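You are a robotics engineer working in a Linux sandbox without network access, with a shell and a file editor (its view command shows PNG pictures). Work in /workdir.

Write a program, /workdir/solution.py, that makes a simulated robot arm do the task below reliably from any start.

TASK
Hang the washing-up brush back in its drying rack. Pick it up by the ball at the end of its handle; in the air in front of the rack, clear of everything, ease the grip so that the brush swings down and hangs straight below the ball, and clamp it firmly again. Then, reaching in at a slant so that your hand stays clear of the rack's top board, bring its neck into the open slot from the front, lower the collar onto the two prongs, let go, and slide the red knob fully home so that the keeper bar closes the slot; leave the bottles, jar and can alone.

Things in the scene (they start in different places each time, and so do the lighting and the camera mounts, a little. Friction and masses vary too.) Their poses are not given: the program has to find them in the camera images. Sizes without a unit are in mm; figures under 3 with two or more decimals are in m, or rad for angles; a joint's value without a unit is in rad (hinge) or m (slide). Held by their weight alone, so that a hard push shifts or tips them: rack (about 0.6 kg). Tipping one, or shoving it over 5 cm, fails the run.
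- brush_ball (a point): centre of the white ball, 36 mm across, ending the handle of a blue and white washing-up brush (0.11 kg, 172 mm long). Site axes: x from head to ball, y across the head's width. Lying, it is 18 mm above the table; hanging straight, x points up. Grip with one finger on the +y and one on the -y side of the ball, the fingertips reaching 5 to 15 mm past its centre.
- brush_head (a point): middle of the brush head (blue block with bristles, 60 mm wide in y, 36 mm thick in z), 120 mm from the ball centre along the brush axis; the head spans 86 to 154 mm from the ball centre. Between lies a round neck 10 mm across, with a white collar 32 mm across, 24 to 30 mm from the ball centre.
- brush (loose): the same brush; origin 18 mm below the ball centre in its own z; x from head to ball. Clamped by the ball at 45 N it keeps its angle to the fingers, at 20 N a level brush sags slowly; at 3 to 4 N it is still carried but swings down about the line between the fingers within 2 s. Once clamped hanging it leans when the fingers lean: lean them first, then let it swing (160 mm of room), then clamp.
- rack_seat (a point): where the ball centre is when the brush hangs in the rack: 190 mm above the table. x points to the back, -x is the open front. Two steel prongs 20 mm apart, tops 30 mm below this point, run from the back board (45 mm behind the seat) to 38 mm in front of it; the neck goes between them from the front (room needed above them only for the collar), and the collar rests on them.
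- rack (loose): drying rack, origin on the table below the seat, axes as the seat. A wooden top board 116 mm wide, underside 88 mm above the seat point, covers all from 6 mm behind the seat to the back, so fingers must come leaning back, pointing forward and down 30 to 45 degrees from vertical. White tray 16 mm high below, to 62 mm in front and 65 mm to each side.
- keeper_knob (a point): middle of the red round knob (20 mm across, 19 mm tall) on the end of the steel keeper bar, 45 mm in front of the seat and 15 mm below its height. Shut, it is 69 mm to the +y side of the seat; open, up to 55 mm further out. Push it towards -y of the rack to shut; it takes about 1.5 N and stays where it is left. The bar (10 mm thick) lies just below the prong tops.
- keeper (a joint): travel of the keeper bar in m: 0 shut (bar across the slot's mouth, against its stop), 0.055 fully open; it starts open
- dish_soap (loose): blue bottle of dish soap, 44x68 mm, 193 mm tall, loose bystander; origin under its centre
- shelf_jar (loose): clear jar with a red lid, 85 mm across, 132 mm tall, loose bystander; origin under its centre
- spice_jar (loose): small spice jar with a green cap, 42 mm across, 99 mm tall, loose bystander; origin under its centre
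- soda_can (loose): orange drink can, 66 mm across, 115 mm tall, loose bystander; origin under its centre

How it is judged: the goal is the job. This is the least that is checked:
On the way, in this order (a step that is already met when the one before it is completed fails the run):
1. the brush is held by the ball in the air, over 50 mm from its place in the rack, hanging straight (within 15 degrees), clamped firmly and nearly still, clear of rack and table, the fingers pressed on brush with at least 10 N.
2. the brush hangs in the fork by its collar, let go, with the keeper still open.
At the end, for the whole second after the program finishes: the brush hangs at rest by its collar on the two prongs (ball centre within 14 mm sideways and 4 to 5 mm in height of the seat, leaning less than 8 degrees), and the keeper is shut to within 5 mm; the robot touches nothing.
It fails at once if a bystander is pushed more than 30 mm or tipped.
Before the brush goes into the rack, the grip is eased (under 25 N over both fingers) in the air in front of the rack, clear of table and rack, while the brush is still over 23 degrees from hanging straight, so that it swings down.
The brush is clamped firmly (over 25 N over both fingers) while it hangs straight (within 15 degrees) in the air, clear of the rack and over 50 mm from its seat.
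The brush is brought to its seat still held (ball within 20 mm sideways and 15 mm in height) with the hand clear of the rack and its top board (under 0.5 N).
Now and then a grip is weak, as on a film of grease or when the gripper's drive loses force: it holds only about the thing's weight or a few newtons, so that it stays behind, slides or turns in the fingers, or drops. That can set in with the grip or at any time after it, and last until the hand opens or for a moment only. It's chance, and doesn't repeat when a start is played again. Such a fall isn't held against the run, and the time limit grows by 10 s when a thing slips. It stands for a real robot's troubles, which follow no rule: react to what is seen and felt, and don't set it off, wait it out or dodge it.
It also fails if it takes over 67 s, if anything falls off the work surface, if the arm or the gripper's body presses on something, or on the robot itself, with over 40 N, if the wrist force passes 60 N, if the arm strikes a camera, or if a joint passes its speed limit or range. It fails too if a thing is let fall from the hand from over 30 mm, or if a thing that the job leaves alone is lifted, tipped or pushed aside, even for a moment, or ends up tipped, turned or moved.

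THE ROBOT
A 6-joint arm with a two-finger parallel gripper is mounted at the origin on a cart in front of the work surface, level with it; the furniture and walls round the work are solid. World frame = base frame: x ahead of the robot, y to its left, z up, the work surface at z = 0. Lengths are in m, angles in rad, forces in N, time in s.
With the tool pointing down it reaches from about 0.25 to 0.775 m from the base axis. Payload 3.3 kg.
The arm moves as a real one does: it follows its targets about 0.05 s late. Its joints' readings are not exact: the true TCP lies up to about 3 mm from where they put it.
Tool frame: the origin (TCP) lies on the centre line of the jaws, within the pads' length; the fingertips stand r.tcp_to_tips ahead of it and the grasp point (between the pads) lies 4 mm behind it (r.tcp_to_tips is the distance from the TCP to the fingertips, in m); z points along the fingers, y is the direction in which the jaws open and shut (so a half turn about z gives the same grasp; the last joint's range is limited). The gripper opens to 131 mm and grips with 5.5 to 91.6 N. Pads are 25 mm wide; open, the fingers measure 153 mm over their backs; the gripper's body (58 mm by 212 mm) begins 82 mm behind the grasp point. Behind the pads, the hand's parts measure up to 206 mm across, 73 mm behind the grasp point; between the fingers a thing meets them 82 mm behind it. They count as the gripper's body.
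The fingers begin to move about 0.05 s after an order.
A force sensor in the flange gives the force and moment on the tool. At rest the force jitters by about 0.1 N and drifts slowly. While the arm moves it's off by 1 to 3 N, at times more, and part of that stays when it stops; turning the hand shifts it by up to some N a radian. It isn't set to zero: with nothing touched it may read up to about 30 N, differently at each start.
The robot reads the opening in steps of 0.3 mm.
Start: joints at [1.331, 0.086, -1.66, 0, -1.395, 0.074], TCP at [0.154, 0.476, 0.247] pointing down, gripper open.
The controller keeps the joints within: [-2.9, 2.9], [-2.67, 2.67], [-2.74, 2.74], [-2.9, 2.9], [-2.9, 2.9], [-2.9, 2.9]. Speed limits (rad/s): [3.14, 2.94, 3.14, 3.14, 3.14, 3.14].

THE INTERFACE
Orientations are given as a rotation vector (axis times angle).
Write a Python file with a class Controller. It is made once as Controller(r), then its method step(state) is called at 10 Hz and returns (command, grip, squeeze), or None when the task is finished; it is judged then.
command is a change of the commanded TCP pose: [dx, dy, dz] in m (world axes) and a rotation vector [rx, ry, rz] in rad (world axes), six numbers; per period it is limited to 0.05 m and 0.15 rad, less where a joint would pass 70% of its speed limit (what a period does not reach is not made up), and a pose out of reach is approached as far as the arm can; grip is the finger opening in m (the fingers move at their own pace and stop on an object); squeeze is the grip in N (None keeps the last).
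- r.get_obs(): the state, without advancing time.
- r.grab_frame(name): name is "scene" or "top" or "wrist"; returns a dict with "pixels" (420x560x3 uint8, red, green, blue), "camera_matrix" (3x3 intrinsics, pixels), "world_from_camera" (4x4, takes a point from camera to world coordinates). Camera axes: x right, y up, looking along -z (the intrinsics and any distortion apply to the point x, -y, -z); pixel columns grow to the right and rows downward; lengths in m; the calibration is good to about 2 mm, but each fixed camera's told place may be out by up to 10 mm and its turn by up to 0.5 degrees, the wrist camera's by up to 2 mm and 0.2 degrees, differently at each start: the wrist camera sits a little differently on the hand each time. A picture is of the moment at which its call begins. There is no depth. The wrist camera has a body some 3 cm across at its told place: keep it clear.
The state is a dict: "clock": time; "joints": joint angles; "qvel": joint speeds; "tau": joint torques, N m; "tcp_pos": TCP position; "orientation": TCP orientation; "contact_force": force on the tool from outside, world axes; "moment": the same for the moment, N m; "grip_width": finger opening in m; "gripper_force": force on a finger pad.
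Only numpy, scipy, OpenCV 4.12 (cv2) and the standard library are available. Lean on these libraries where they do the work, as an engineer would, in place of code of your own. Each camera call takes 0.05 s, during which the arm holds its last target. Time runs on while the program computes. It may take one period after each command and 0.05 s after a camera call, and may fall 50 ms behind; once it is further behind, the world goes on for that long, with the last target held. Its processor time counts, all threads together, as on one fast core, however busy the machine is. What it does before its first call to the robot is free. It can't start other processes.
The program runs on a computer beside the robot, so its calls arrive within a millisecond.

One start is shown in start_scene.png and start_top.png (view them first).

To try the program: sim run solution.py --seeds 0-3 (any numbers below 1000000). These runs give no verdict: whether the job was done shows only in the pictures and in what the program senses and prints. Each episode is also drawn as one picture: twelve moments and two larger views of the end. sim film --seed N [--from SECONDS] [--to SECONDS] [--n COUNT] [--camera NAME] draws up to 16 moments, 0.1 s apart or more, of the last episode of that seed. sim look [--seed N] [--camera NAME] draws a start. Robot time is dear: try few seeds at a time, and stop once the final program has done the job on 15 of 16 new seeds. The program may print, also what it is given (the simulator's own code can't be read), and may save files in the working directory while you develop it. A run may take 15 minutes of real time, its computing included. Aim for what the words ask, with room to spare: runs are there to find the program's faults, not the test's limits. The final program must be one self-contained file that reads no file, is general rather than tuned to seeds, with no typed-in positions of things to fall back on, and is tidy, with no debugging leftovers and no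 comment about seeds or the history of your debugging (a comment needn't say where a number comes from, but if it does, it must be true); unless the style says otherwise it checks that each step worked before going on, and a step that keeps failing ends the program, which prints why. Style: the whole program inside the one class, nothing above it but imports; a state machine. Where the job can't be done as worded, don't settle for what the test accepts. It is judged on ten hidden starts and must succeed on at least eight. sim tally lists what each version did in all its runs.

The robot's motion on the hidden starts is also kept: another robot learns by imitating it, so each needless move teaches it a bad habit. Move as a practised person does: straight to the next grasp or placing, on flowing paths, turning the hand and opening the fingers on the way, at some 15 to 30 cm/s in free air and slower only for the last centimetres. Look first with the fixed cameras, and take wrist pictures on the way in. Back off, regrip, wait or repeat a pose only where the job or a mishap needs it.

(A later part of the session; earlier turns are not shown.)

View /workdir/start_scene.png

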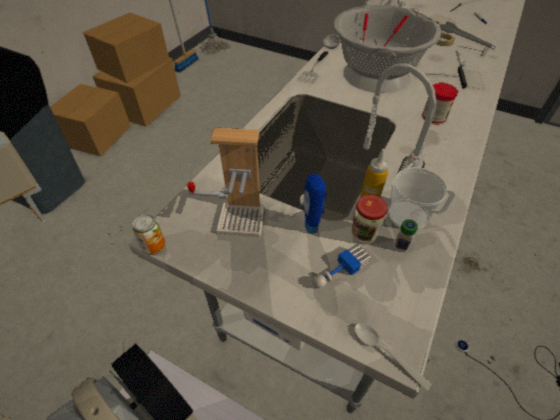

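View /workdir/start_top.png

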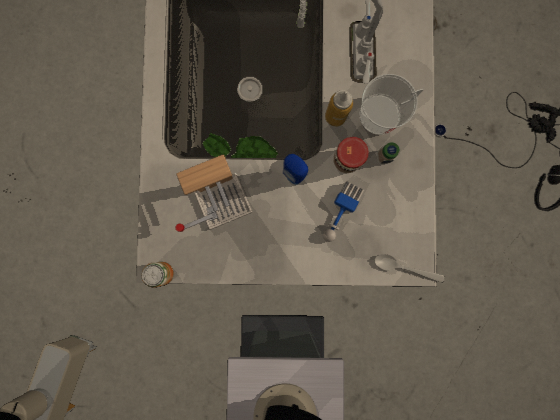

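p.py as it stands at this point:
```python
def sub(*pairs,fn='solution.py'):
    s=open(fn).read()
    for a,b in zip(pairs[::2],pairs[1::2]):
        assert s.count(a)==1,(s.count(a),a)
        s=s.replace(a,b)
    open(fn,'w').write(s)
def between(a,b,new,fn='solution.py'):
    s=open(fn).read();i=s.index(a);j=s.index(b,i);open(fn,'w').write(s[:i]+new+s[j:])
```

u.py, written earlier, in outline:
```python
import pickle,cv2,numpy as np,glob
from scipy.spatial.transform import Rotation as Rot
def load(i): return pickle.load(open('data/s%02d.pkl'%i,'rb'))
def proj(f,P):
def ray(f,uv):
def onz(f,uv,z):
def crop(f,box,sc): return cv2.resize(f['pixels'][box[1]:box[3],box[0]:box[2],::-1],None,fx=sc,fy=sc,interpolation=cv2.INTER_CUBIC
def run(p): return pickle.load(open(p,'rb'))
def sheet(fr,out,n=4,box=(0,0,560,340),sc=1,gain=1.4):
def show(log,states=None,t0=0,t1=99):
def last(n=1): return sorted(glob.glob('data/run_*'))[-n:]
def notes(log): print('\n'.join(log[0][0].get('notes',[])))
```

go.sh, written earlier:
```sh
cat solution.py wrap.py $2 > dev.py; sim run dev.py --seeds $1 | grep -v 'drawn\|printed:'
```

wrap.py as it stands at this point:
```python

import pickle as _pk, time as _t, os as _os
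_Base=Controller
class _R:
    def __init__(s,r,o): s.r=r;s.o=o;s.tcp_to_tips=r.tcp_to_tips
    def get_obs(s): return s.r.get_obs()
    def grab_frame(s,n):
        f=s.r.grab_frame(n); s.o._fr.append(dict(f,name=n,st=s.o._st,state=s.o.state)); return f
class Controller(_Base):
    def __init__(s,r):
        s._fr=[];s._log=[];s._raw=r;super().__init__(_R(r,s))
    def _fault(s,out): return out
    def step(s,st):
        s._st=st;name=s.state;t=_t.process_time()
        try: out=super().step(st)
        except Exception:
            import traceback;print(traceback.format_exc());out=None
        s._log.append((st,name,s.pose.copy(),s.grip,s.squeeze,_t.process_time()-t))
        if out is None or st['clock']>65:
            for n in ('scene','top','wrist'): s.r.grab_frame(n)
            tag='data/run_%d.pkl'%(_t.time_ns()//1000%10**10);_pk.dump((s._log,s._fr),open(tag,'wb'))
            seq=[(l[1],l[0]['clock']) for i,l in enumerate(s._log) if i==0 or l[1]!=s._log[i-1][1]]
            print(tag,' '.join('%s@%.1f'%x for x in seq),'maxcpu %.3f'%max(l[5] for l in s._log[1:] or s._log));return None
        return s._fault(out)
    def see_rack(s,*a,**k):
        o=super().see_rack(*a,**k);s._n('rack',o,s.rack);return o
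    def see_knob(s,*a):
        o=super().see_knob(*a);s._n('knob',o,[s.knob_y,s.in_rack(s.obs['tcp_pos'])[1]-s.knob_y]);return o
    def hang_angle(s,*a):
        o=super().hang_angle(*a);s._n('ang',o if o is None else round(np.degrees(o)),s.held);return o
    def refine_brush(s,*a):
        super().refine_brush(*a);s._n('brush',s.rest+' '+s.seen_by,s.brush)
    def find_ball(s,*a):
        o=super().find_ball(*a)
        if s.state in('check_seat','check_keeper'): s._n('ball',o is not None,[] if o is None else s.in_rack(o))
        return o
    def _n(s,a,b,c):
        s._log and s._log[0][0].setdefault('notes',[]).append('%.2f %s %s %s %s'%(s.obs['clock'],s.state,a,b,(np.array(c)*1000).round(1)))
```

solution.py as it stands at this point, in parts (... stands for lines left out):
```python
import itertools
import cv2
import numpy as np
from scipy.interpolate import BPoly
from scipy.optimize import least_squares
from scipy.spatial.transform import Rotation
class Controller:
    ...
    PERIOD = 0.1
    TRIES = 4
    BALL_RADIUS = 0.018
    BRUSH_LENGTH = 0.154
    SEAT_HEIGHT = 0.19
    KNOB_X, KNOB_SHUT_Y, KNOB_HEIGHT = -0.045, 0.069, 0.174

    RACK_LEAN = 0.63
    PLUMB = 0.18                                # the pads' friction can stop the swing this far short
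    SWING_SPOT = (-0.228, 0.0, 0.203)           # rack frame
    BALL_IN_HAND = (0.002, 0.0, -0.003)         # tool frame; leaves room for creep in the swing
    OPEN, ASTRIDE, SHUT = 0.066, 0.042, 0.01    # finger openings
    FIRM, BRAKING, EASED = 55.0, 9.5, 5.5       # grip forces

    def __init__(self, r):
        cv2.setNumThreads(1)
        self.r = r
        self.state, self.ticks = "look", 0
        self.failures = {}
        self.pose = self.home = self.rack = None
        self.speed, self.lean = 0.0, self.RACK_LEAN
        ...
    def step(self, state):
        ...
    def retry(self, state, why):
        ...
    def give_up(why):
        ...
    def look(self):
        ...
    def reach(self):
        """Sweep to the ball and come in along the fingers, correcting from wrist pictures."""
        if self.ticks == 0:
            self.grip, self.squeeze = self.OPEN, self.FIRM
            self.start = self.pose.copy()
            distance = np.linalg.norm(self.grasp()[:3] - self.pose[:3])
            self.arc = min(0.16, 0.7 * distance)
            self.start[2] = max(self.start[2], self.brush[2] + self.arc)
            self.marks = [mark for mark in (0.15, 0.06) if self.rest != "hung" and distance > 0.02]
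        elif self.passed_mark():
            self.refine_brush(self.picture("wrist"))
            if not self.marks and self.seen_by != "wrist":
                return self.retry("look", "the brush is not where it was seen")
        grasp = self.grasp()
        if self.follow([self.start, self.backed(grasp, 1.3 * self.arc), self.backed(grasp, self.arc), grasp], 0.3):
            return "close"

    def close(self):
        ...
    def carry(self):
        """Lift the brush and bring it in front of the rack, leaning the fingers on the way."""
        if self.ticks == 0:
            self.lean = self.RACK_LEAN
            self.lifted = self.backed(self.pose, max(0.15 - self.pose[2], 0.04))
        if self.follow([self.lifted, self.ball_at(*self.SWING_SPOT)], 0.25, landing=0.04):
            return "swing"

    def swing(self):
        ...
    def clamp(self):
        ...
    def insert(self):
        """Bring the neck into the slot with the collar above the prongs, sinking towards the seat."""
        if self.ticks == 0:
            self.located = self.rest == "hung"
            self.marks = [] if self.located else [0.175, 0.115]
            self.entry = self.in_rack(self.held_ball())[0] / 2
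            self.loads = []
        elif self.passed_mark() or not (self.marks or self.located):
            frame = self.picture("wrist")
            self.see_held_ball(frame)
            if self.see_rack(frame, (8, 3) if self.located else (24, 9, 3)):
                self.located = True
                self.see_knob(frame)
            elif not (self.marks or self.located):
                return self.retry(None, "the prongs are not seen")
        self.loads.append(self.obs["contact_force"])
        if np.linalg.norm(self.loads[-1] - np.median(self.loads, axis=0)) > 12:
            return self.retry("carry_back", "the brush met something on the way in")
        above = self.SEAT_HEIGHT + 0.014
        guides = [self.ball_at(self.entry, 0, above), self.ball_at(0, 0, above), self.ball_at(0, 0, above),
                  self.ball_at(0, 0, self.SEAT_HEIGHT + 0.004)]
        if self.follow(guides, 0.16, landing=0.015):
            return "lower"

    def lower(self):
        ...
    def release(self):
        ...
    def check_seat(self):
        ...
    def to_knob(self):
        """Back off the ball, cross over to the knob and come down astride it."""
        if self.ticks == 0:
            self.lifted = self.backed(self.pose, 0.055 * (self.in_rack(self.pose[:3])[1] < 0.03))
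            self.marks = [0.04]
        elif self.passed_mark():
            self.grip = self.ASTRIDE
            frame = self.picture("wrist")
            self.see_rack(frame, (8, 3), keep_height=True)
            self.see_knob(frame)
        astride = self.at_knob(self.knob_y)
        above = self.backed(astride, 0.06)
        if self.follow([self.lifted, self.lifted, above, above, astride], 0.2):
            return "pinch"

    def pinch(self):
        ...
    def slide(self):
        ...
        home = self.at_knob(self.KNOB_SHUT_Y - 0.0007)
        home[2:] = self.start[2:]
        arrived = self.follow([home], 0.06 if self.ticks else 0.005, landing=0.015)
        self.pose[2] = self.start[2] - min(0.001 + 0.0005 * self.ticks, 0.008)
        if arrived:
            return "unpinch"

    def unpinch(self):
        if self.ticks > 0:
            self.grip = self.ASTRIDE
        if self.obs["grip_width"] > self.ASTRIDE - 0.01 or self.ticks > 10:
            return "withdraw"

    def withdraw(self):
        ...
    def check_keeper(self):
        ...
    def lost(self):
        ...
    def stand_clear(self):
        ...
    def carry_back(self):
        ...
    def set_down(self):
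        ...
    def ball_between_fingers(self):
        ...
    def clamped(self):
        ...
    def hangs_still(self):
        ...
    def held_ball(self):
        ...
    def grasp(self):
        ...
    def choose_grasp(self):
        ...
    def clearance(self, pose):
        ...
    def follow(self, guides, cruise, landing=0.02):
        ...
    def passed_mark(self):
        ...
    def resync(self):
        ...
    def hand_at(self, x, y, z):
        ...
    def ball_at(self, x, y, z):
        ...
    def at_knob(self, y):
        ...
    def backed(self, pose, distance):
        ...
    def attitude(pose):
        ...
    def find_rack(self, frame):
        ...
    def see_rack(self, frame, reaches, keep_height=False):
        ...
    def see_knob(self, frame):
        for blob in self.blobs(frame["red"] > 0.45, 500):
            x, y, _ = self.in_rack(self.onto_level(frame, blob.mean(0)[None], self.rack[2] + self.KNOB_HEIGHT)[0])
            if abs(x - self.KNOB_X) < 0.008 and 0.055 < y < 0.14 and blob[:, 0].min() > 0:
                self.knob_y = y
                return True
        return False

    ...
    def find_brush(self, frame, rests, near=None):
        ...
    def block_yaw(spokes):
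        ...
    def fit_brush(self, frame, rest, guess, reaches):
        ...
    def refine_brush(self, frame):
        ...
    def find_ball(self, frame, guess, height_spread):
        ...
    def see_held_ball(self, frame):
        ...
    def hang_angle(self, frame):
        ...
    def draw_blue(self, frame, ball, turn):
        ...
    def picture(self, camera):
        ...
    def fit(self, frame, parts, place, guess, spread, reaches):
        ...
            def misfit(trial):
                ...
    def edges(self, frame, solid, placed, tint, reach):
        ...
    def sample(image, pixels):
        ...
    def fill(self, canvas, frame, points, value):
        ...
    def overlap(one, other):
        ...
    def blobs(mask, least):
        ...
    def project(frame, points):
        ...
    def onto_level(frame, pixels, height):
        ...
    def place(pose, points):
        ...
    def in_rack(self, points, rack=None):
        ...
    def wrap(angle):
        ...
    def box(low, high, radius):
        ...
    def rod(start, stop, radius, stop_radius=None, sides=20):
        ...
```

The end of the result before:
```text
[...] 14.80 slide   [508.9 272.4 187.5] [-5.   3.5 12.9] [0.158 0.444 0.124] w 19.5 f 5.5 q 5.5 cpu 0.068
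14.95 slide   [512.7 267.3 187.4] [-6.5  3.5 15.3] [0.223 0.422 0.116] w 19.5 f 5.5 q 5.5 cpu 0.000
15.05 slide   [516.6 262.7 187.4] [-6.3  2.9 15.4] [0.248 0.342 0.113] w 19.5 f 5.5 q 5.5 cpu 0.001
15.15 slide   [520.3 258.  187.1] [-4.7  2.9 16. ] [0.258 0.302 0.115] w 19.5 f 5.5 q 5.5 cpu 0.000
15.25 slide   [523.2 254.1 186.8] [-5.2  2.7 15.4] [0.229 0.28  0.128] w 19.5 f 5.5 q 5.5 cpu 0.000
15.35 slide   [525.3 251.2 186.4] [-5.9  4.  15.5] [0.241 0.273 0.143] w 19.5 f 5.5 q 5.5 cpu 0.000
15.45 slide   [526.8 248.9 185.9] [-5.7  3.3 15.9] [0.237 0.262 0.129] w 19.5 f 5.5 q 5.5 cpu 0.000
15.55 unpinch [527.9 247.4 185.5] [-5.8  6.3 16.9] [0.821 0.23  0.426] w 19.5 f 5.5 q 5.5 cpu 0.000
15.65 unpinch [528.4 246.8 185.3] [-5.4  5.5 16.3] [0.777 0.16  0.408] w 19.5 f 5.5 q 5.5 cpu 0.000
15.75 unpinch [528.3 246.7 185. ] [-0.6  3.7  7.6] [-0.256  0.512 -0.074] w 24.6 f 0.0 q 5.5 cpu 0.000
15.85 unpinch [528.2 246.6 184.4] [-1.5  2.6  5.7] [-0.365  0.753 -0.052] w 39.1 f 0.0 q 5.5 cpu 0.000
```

```bash
cd /workdir; python3 - <<'E'
from p import *
between('''        if self.ticks == 0:
            self.start, self.rack_before''','    def unpinch','''        force = Rotation.from_euler("z", -self.rack[3]).apply(self.obs["contact_force"])
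        if self.ticks == 0:
            self.start, self.rack_before = self.pose.copy(), self.rack.copy()
            self.loads, self.wiped = [], 0.0005
            travel = self.knob_y - self.KNOB_SHUT_Y
            self.marks = [0.6 * travel] if travel > 0.02 else []
        elif self.passed_mark():
            seen = self.see_rack(self.picture("wrist"), (24, 9, 3), keep_height=True)
            if not seen or np.linalg.norm(self.rack[:2] - self.rack_before[:2]) > 0.008:
                return "unpinch"
        elif self.ticks > 4 and self.left < 0.004 and force[1] - np.median(self.loads[-4:], axis=0)[1] > 2.5:
            return "unpinch"                    # the bar has met its stop
        self.loads.append(force)
        pressing = force[2] - self.loads[0][2]
        self.wiped = np.clip(self.wiped + 1.3e-4 * (self.PRESS - pressing), 0, 0.008)
        home = self.at_knob(self.KNOB_SHUT_Y - 0.0007)
        home[2:] = self.start[2:]
        arrived = self.follow([home], 0.06 if self.ticks else 0.005, landing=0.012)
        self.pose[2] = self.start[2] - self.wiped
        if arrived:
            return "unpinch"

''')
sub('# grip forces\n','# grip forces\n    PRESS = 7.0                                 # downward force on the knob while it is slid\n',
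'''            self.marks = [mark for mark in (0.15, 0.06) if self.rest != "hung" and distance > 0.02]
''','''            self.marks = [mark for mark in (0.15, 0.06) if mark < distance or self.seen_by != "wrist"]
''','''for blob in self.blobs(frame["red"] > 0.45, 500):
            x, y, _''','''for blob in self.blobs(frame["red"] > 0.45, 500):
            whole = cv2.erode(frame["clear"].view(np.uint8), np.ones((5, 5)))[blob[:, 1], blob[:, 0]].all()
            x, y, _''')
sub('''            whole = cv2.erode(frame["clear"].view(np.uint8), np.ones((5, 5)))[blob[:, 1], blob[:, 0]].all()
''','',
'''            self.lifted = self.backed(self.pose, 0.055 * (self.in_rack(self.pose[:3])[1] < 0.03))
            self.marks = [0.04]
        elif self.passed_mark():
            self.grip = self.ASTRIDE
            frame = self.picture("wrist")
            self.see_rack(frame, (8, 3), keep_height=True)
            self.see_knob(frame)
''','''            self.lifted = self.backed(self.pose, 0.055 * (self.in_rack(self.pose[:3])[1] < 0.03))
        elif self.left < 0.06:
            self.grip = self.ASTRIDE
''','''                self.located = True
                self.see_knob(frame)
''','''                self.located = True
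                self.see_knob(frame)
''')
sub("            print(tag,","            w=[(l[0]['clock'],l[1],l[0]['gripper_force']) for k,l in zip(s._log,s._log[1:]) if l[1] in('carry','swing','clamp','insert','lower','slide') and l[0]['gripper_force']<.8*min(k[4],l[4])]\n            w and print('WEAK',' '.join('%.1f/%s/%.1f'%x for x in w[:6]),len(w))\n            print(tag,",fn='wrap.py')
E
cat > mk.py <<'E'
import sys
st,tk,kind=sys.argv[1],int(sys.argv[2]),sys.argv[3]
print(f'''
    _n0=None
    def _fault(s,out):
        if s._n0 is None and s.state=={st!r} and s.ticks>={tk}: s._n0=0
        if s._n0 is None or s._n0<0: return out
        s._n0+=1
        if {kind!r}=='drop':
            if s._n0<=2: return out[0],.039,out[2]
        elif out[1]>.03: s._n0=-1
        else: return out[0],out[1],5.5
        return out
''')
E
f(){ python3 mk.py $2 $3 $4 > f.txt; echo "== $*"; sh go.sh $1 f.txt; }
f 10 carry 8 drop; f 11 swing 3 drop; f 12 insert 3 drop; ls pics
```

```text
== 10 carry 8 drop
seed 10: ran (21.65 s)
  peaks (forces smoothed over 0.04 s; joint_speed as a share of its limit): {'wrist_N': 6.06, 'joint_speed': 0.26}
    5.5 s: the brush slipped out of the fingers
    The brush hangs in the rack and the keeper is shut.
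    WEAK 5.2/carry/0.0 5.2/carry/0.0 5.3/carry/0.0 5.5/carry/0.0 4
    data/run_7073175367.pkl look@0.0 reach@0.1 close@4.0 carry@4.3 lost@5.5 look@6.2 reach@6.4 close@8.2 carry@8.6 swing@10.3 clamp@12.0 insert@12.3 lower@14.7 release@15.4 check_seat@15.8 to_knob@15.9 pinch@17.6 slide@17.9 unpinch@19.1 withdraw@19.6 check_keeper@20.1 maxcpu 0.275
1 run
== 11 swing 3 drop
seed 11: ran (14.85 s)
  peaks (forces smoothed over 0.04 s; joint_speed as a share of its limit): {'wrist_N': 3.75, 'joint_speed': 0.31}
    7.3 s: the brush slipped out of the fingers
    8.1 s: the brush is not seen
    9.4 s: the brush is not seen
    12.2 s: the brush is not seen
    Stopped: the brush is not seen (4 times)
    WEAK 7.0/swing/0.0 7.1/swing/0.0 7.2/swing/0.0 7.3/swing/0.0 4
    data/run_7124065695.pkl look@0.0 reach@0.1 close@4.2 carry@4.5 swing@6.7 lost@7.4 look@8.1 stand_clear@8.3 look@9.4 stand_clear@9.7 look@12.2 stand_clear@12.4 look@13.2 maxcpu 0.413
1 run
== 12 insert 3 drop
seed 12: ran (11.25 s)
  peaks (forces smoothed over 0.04 s; joint_speed as a share of its limit): {'wrist_N': 3.75, 'joint_speed': 0.3}
    8.9 s: the brush slipped out of the fingers
    Stopped: the brush lies where the hand cannot reach it safely
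    WEAK 8.6/insert/0.0 8.7/insert/0.0 8.8/insert/0.0 8.9/insert/0.0 4
    data/run_7162270298.pkl look@0.0 reach@0.1 close@3.9 carry@4.2 swing@6.2 clamp@8.0 insert@8.3 lost@9.1 look@9.8 maxcpu 0.195
1 run
a.png
b.png
film_21_4.png
film_22_4.png
film_24_4.png
film_24_5.png
film_25_5.png
film_29_6.png
film_29_7.png
film_29_8.png
film_29_9.png
film_31_8.png
film_31_9.png
film_32_10.png
film_33_11.png
film_34_12.png
look_1.png
look_2.png
look_3.png
m_scene.png
m_top.png
w.png
z.png
```

```bash
cd /workdir; python3 - <<'E'
from u import *
fs=[]
for p in last(3):
    log,fr=run(p);fs+=[f for f in fr if f['state']=='look'][1:5]
fs+=fr[-3:]
sheet(fs,'pics/a.png',4,(0,0,560,420),.9)
E
```

View /workdir/pics/a.png

View /workdir/pics/film_33_11.png

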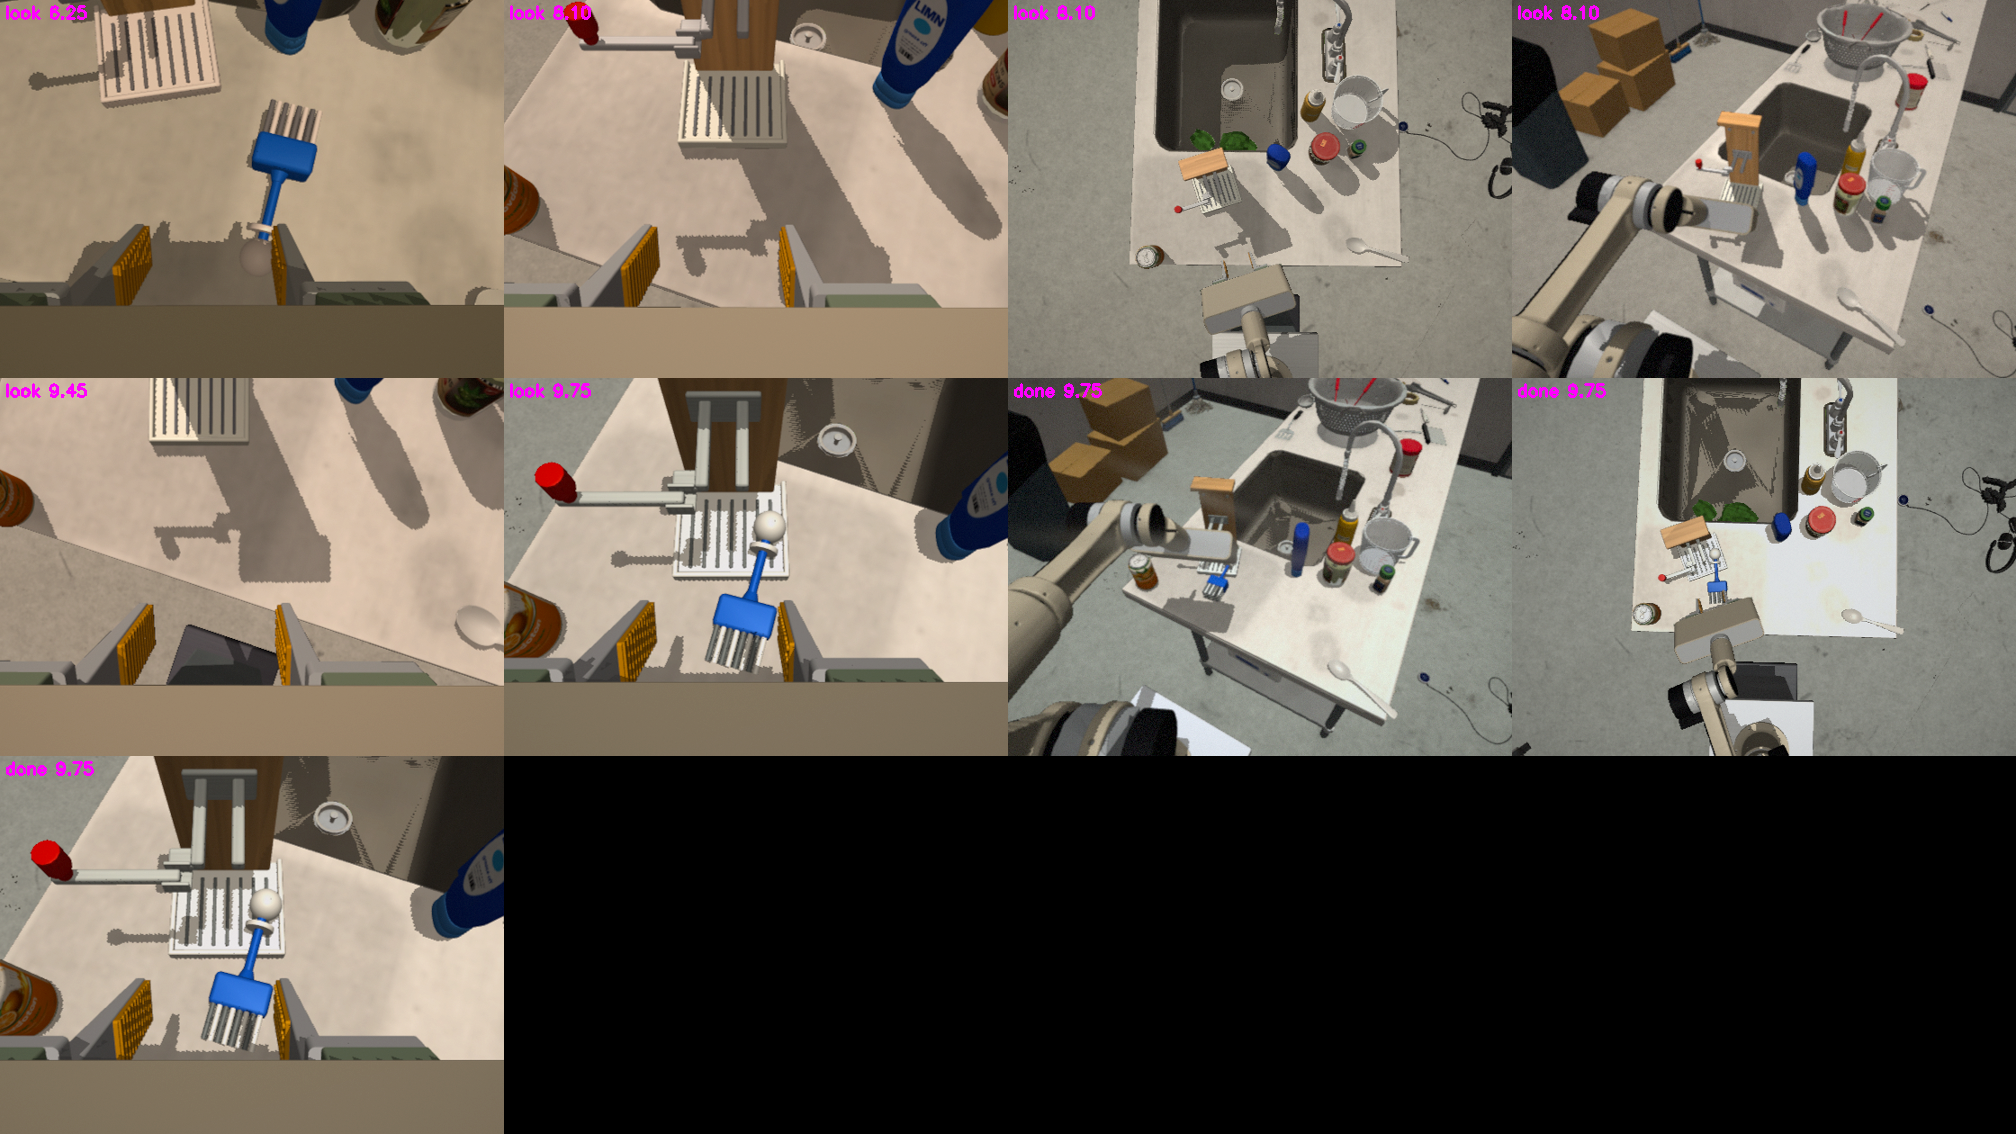

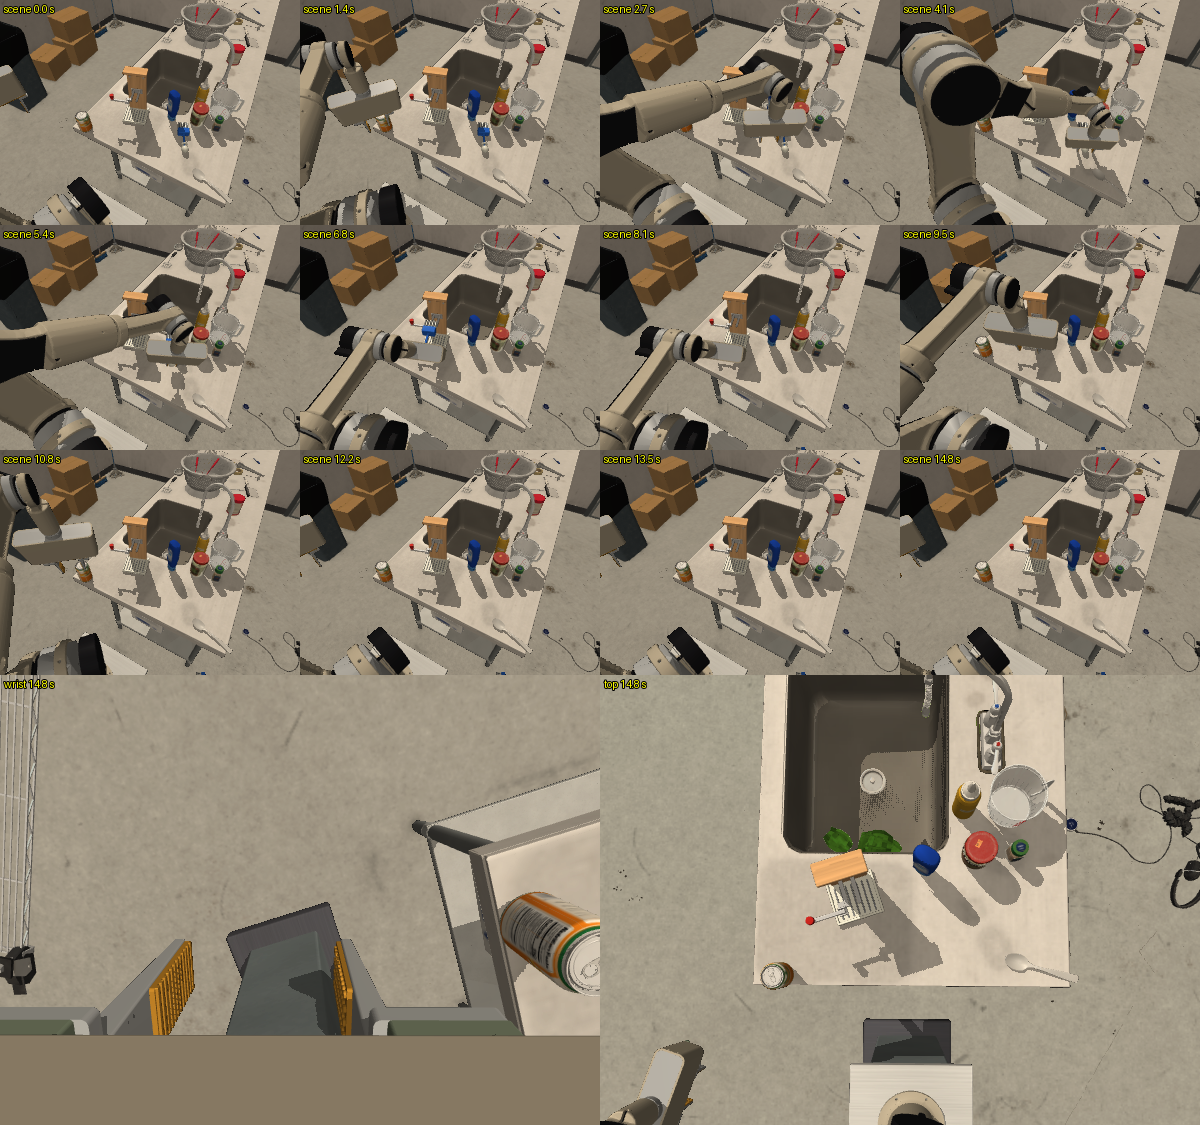

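```bash
cd /workdir; sed -i 's/55.0, 9.5, 5.5       #/55.0, 10.5, 5.5      #/' solution.py; cat >> u.py <<'E'
def summ(ps):
    for p in ps:
        log,fr=run(p);N=log[0][0].get('notes',[]);print(p)
        import re
        sw=[n for n in N if ' ang ' in n];print('   ang',[n.split()[3] for n in sw]);print('   held',[n[n.index('['):] for n in (sw[:2]+sw[-2:])])
        for n in N:
            if 'check_' in n: print('  ',n)
        S=[l[0]['contact_force'][2] for l in log if l[1]=='slide']
        S and print('   press',(np.array(S)-S[0]).round(0))
        q=np.array([l[0]['joints'] for l in log]);v=np.array([abs(l[0]['qvel']).max() for l in log]);print('   q5max %.2f vmax %.2f in %s'%(q[:,4].max(),v.max(),log[v.argmax()][1]))
E
sh go.sh 13-20; python3 -c "
from u import *
summ(last(8));ends(last(8))"
```

View /workdir/pics/a.png

```text
seed 13: ran (23.3 s)
  peaks (forces smoothed over 0.04 s; joint_speed as a share of its limit): {'wrist_N': 10.45, 'joint_speed': 0.27}
    15.4 s: the keeper is not fully home
    18.4 s: the keeper is not fully home
    The brush hangs in the rack and the keeper is shut.
    data/run_7291953603.pkl look@0.0 reach@0.1 close@4.0 carry@4.3 swing@6.3 clamp@8.1 insert@8.4 lower@10.7 release@11.4 check_seat@11.7 to_knob@11.8 pinch@13.6 slide@13.8 unpinch@14.4 withdraw@14.8 check_keeper@15.4 to_knob@15.6 pinch@16.6 slide@16.9 unpinch@17.4 withdraw@17.8 check_keeper@18.4 to_knob@18.6 pinch@19.6 slide@19.9 unpinch@20.8 withdraw@21.2 check_keeper@21.8 maxcpu 0.105
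seed 14: stopped at 50.30 s: the program stopped with an error, or used up its computing time (50.3 s)
  peaks (forces smoothed over 0.04 s; joint_speed as a share of its limit): {'wrist_N': 12.69, 'joint_speed': 0.35}
    Traceback (most recent call last):
      File "/workdir/dev.py", line 769, in step
        tag='data/run_%d.pkl'%(_t.time_ns()//1000%10**10);_pk.dump((s._log,s._fr),open(tag,'wb'))
                                                          ~~~~~~~~^^^^^^^^^^^^^^^^^^^^^^^^^^^^^^^
    OSError: [Errno 27] File too large
    11.8 s: the brush did not come to hang straight
    24.6 s: the brush did not come to hang straight
    37.4 s: the brush did not come to hang straight
    Stopped: the brush did not come to hang straight (4 times)
seed 15: ran (18.0 s)
  peaks (forces smoothed over 0.04 s; joint_speed as a share of its limit): {'wrist_N': 8.33, 'joint_speed': 0.26}
    The brush hangs in the rack and the keeper is shut.
    data/run_7300491692.pkl look@0.0 reach@0.1 close@4.0 carry@4.3 swing@6.3 clamp@8.1 insert@8.4 lower@10.7 release@11.6 check_seat@11.9 to_knob@12.1 pinch@13.8 slide@14.1 unpinch@15.5 withdraw@15.9 check_keeper@16.5 maxcpu 0.119
seed 16: ran (17.2 s)
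  peaks (forces smoothed over 0.04 s; joint_speed as a share of its limit): {'wrist_N': 8.6, 'joint_speed': 0.37}
    The brush hangs in the rack and the keeper is shut.
    data/run_7280943503.pkl look@0.0 reach@0.1 close@4.0 carry@4.5 swing@6.5 clamp@8.2 insert@8.5 lower@10.7 release@11.0 check_seat@11.3 to_knob@11.4 pinch@13.2 slide@13.4 unpinch@14.7 withdraw@15.1 check_keeper@15.7 maxcpu 0.102
seed 17: ran (17.7 s)
  peaks (forces smoothed over 0.04 s; joint_speed as a share of its limit): {'wrist_N': 8.55, 'joint_speed': 0.29}
    The brush hangs in the rack and the keeper is shut.
    data/run_7328934494.pkl look@0.0 reach@0.1 close@4.0 carry@4.3 swing@6.2 clamp@7.8 insert@8.2 lower@10.5 release@11.6 check_seat@11.9 to_knob@12.1 pinch@13.8 slide@14.1 unpinch@15.2 withdraw@15.6 check_keeper@16.2 maxcpu 0.117
seed 18: ran (17.7 s)
  peaks (forces smoothed over 0.04 s; joint_speed as a share of its limit): {'wrist_N': 11.41, 'joint_speed': 0.35}
    The brush hangs in the rack and the keeper is shut.
    data/run_7348797179.pkl look@0.0 reach@0.1 close@4.0 carry@4.3 swing@6.3 clamp@8.1 insert@8.4 lower@10.7 release@11.3 check_seat@11.6 to_knob@11.8 pinch@13.4 slide@13.8 unpinch@15.2 withdraw@15.6 check_keeper@16.2 maxcpu 0.126
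seed 19: ran (17.8 s)
  peaks (forces smoothed over 0.04 s; joint_speed as a share of its limit): {'wrist_N': 10.03, 'joint_speed': 0.25}
    The brush hangs in the rack and the keeper is shut.
    data/run_7356914878.pkl look@0.0 reach@0.1 close@4.0 carry@4.5 swing@6.5 clamp@8.2 insert@8.6 lower@10.9 release@11.6 check_seat@11.9 to_knob@12.1 pinch@13.8 slide@14.1 unpinch@15.3 withdraw@15.7 check_keeper@16.3 maxcpu 0.119
seed 20: ran (18.35 s)
  peaks (forces smoothed over 0.04 s; joint_speed as a share of its limit): {'wrist_N': 10.96, 'joint_speed': 0.32}
    16.4 s: the knob is not seen
    16.6 s: the knob is not seen
    16.7 s: the knob is not seen
    Stopped: the knob is not seen (4 times)
    data/run_7375180414.pkl look@0.0 reach@0.1 close@4.2 carry@4.5 swing@6.5 clamp@8.2 insert@8.6 lower@10.9 release@11.7 check_seat@12.0 to_knob@12.2 pinch@13.8 slide@14.2 unpinch@15.4 withdraw@15.8 check_keeper@16.4 maxcpu 0.113
8 run
data/run_7280943503.pkl
   ang ['116', '-7', '-6', '-7', '-9']
   held ['[ 0.8 -0.7 -0.6]', '[-1.7 -1.3  3.7]', '[-1.7 -1.3  3.7]', '[-1.7 -1.4  4. ]']
   11.30 check_seat rack True [608.  148.5   3.6 417.4]
   11.30 check_seat ball True [ -1.6  -1.5 188.6]
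   15.70 check_keeper rack True [613.  146.7   3.6 409.1]
   15.70 check_keeper knob True [70.2 -0.9]
   15.70 check_keeper ball True [  0.9  -2.6 185.6]
   press [ 0. -1.  3.  6.  5.  4.  5.  4.  4.  6.  6.  5.]
   q5max -0.33 vmax 1.15 in to_knob
data/run_7291953603.pkl
   ang ['116', '2', '4', '2', '3']
   held ['[ 0.8  1.2 -3.8]', '[-2.6  0.8 -0.3]', '[-2.7  0.8 -0.3]', '[-2.7  0.7 -0.1]']
   11.70 check_seat rack True [623.9 194.7   4.5 391.5]
   11.70 check_seat ball True [ 1.400e+00 -1.000e-01  1.887e+02]
   15.40 check_keeper rack True [631.4 187.2   4.5 397. ]
   15.40 check_keeper knob True [99.4  1.3]
   18.40 check_keeper rack True [637.8 180.2   4.5 403.2]
   18.40 check_keeper knob True [90.5  1.5]
   21.80 check_keeper rack True [644.4 174.9   4.5 406.9]
   21.80 check_keeper knob True [69.6 -0.4]
   21.80 check_keeper ball True [  0.7  -0.  189.9]
   press [ 0. -2.  0. -1.  7.  0. -1. -2.  1. 10.  1. -1. -0.  9.  9.  8.  7.  7.  7.]
   q5max -0.55 vmax 0.85 in reach
data/run_7300491692.pkl
   ang ['116', '6', '4', '6', '7']
   held ['[ 1.7 -2.3 -3.1]', '[-1.4 -2.4 -1.4]', '[-1.3 -2.3 -1.8]', '[-1.4 -2.4 -1.6]']
   11.90 check_seat rack True [614.8 193.1   4.5 326.7]
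   11.90 check_seat ball True [  3.    1.3 188.6]
   16.50 check_keeper rack True [620.5 187.5   4.5 331.3]
   16.50 check_keeper knob True [70.4 -3.1]
   16.50 check_keeper ball True [  3.    0.5 189.9]
   press [ 0.  0.  3.  2. 11.  8. 11. 11.  9.  9. 10.  8.  9.  9.]
   q5max -0.61 vmax 0.82 in reach
data/run_7328934494.pkl
   ang ['106', '4', '4', '6', '6']
   held ['[ 0.1 -1.1  0.8]', '[-1.5 -0.7 -0.2]', '[-1.6 -0.7  0. ]', '[-1.7 -0.8  0.3]']
   11.90 check_seat rack True [623.7 119.7   5.1 421.9]
   11.90 check_seat ball True [  0.3  -1.1 189.9]
   16.20 check_keeper rack True [627.1 119.4   5.1 407.4]
   16.20 check_keeper knob True [69.3 -2.1]
   16.20 check_keeper ball True [ 1.000e-01 -1.500e+00  1.899e+02]
   press [ 0. -1.  8.  6.  6.  6.  5.  6.  8.  8.  8.]
   q5max -0.62 vmax 0.92 in reach
data/run_7348797179.pkl
   ang ['116', '-6', '-6', '-6', '-7']
   held ['[ 1.  -0.3 -3.6]', '[-0.1  0.2 -4.3]', '[-0.1  0.2 -4.2]', '[-0.1  0.1 -4. ]']
   11.60 check_seat rack True [599.4 179.7   3.7 335.4]
   11.60 check_seat ball True [  1.8   1.2 184.8]
   16.20 check_keeper rack True [604.1 175.3   3.7 348.7]
   16.20 check_keeper knob True [69.8 -1.3]
   16.20 check_keeper ball True [  4.   -0.7 185.5]
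   press [ 0. -4. -1.  9. 10.  5. 11. 11. 10.  8.  8.  8.  9.  9.]
   q5max -0.33 vmax 1.10 in to_knob
data/run_7356914878.pkl
   ang ['116', '3', '3', '3', '3']
   held ['[ 1.1 -1.5 -3.3]', '[-0.5 -1.1 -4.1]', '[-1.2 -1.4 -2.6]', '[-1.2 -1.4 -2.5]']
   11.90 check_seat rack True [601.2 204.4   3.3 329.3]
   11.90 check_seat ball True [  4.3   0.5 187.1]
   16.30 check_keeper rack True [607.5 200.5   3.3 330.3]
   16.30 check_keeper knob True [68.4 -0.6]
   16.30 check_keeper ball True [  4.2  -0.2 187.9]
   press [ 0. -1.  0. 13.  8.  9.  8.  8.  8.  8.  8.  6.]
   q5max -0.56 vmax 0.75 in reach
data/run_7375180414.pkl
   ang ['116', '3', '4', '4', '4']
   held ['[ 1.2 -0.6 -0.5]', '[-1.  -0.2 -0.4]', '[-1.2 -0.4  0.2]', '[-1.3 -0.5  0.4]']
   12.00 check_seat rack True [594.8 152.    4.  471.5]
   12.00 check_seat ball True [-1.0e-01 -4.0e-01  1.9e+02]
   16.40 check_keeper rack True [597.2 152.2   4.  454.5]
   16.40 check_keeper knob False [112.6 -45.2]
   16.55 check_keeper rack True [597.2 152.2   4.  454.3]
   16.55 check_keeper knob False [112.6 -45.3]
   16.70 check_keeper rack True [597.2 152.2   4.  454.3]
   16.70 check_keeper knob False [112.6 -45.4]
   16.85 check_keeper rack True [597.2 152.2   4.  454.3]
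   16.85 check_keeper knob False [112.6 -45.4]
   press [ 0. -1.  6. 13.  5.  6.  5.  7.  8.  7.  8.  7.]
   q5max -0.60 vmax 1.00 in reach
Traceback (most recent call last):
  File "<string>", line 3, in <module>
    summ(last(8));ends(last(8))
    ~~~~^^^^^^^^^
  File "/workdir/u.py", line 34, in summ
    log,fr=run(p);N=log[0][0].get('notes',[]);print(p)
           ~~~^^^
  File "/workdir/u.py", line 15, in run
    def run(p): return pickle.load(open(p,'rb'))
                       ~~~~~~~~~~~^^^^^^^^^^^^^^
_pickle.UnpicklingError: pickle data was truncated
```

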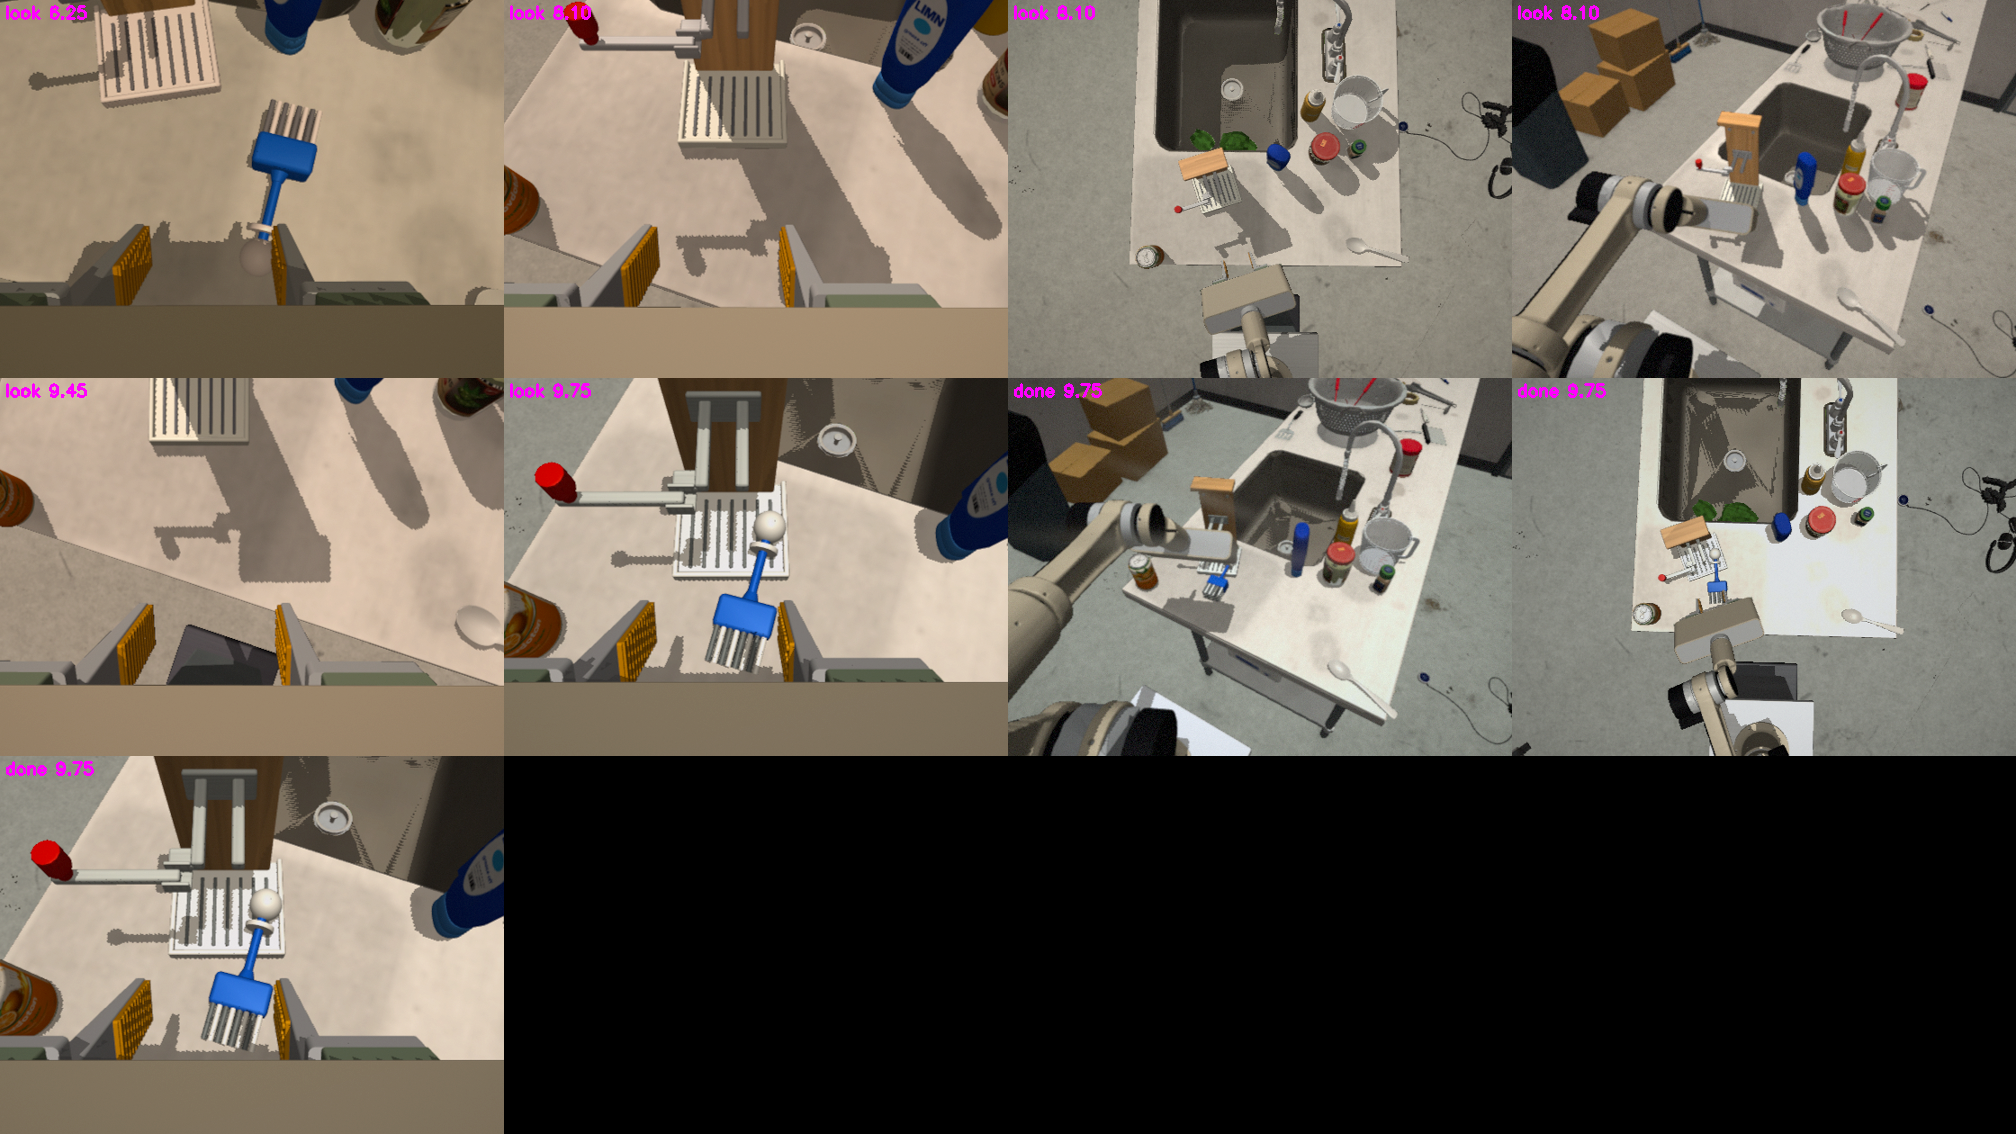

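```bash
cd /workdir; python3 - <<'E'
from u import *
import os
for p in last(8):
    try: run(p)
    except Exception: os.remove(p)
from p import *
sub("_pk.dump((s._log,s._fr),","_pk.dump((s._log,s._fr if len(s._fr)<50 else s._fr[:35]+s._fr[-15:]),",fn='wrap.py')
E
cat > f.txt <<'E'
    def carry_back(s): return "done"
E
sh go.sh 14 f.txt; python3 - <<'E'
from u import *
log,fr=run(last()[0]);notes(log);fs=[fr[3],fr[5],fr[20]]
for p in ('7375180414','7280943503','7348797179'): fs.append(run('data/run_%s.pkl'%p)[1][-1])
sheet(fs,'pics/a.png',3,(120,100,420,360),2,1.3)
print(fr[20]['pixels'][300:335:4,215:265:12].reshape(9,-1))
E
```

View /workdir/pics/a.png

```text
seed 14: ran (20.6 s)
  peaks (forces smoothed over 0.04 s; joint_speed as a share of its limit): {'wrist_N': 7.6, 'joint_speed': 0.35}
    Stopped: the keeper is shut, but the brush is not seen at its seat
    data/run_7533732655.pkl look@0.0 reach@0.1 close@4.0 carry@4.3 swing@6.2 clamp@11.2 insert@11.5 lower@13.8 release@14.3 check_seat@14.6 to_knob@14.8 pinch@16.4 slide@16.8 unpinch@18.1 withdraw@18.5 check_keeper@19.1 maxcpu 0.101
1 run
2.65 reach brush flat wrist [476.2 -87.5  20.8 -31.2]
3.10 reach brush flat wrist [475.4 -87.9  22.5 -31.2]
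6.15 swing ang 126 [-0.9 -0.8  3.7]
7.40 swing ang -12 [-0.9 -0.8  3.7]
7.55 swing ang -12 [-0.9 -0.8  3.7]
7.70 swing ang -12 [-0.9 -0.8  3.7]
7.85 swing ang -12 [-0.9 -0.8  3.7]
8.00 swing ang -12 [-0.9 -0.8  3.7]
8.15 swing ang -12 [-0.9 -0.8  3.7]
8.30 swing ang -12 [-0.9 -0.8  3.7]
8.45 swing ang -12 [-0.9 -0.8  3.7]
8.60 swing ang -12 [-0.9 -0.8  3.7]
8.75 swing ang -12 [-0.9 -0.8  3.7]
8.90 swing ang -12 [-0.9 -0.8  3.7]
9.05 swing ang -12 [-0.9 -0.8  3.7]
9.20 swing ang -12 [-0.9 -0.8  3.7]
9.35 swing ang -12 [-0.9 -0.8  3.7]
9.50 swing ang -12 [-0.9 -0.8  3.7]
9.65 swing ang -12 [-0.9 -0.8  3.7]
9.80 swing ang -12 [-0.9 -0.8  3.7]
9.95 swing ang -12 [-0.9 -0.8  3.7]
10.10 swing ang -12 [-0.9 -0.8  3.7]
10.25 swing ang -12 [-0.9 -0.8  3.7]
10.40 swing ang -12 [-0.9 -0.8  3.7]
10.55 swing ang -4 [-4.7  0.1  1. ]
10.70 swing ang 0 [-5.1  0.3  0.7]
10.85 swing ang -3 [-5.1  0.1  1. ]
11.00 swing ang 0 [-5.2  0.3  1.1]
11.35 clamp ang -3 [-5.2  0.4  1.2]
12.00 insert rack True [621.6 139.8   5.  570.1]
12.00 insert knob True [ 115.7 -114.7]
12.45 insert rack True [622.5 140.4   3.6 568.1]
12.45 insert knob True [ 116.4 -116.2]
14.60 check_seat rack True [622.  140.1   3.3 572.4]
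14.60 check_seat ball True [5.0e-01 1.0e-01 1.9e+02]
17.25 slide rack True [626.6 139.5   3.3 572.8]
19.10 check_keeper rack True [629.7 139.6   3.3 556.7]
19.10 check_keeper knob True [70.5 -1.6]
19.10 check_keeper ball False []
[[80 72 62 85 76 65 85 77 66 82 73 62 74 67 57]
 [78 70 59 83 74 63 83 75 64 79 72 62 74 66 57]
 [74 67 56 80 71 61 81 73 63 77 69 59 84 76 65]
 [73 66 59 76 67 58 76 68 59 71 64 55 76 68 58]
 [18 29 54 82 74 63 74 65 56 82 74 63 32 38 54]
 [17 28 53 84 75 65 83 75 64 84 76 65 21 31 53]
 [17 29 53 38 43 54 79 71 61 37 40 49 22 32 55]
 [17 29 54 15 28 54 19 29 52 20 30 51 19 31 55]
 [13 28 54 13 28 53 18 28 51 19 28 51 19 31 54]]
```

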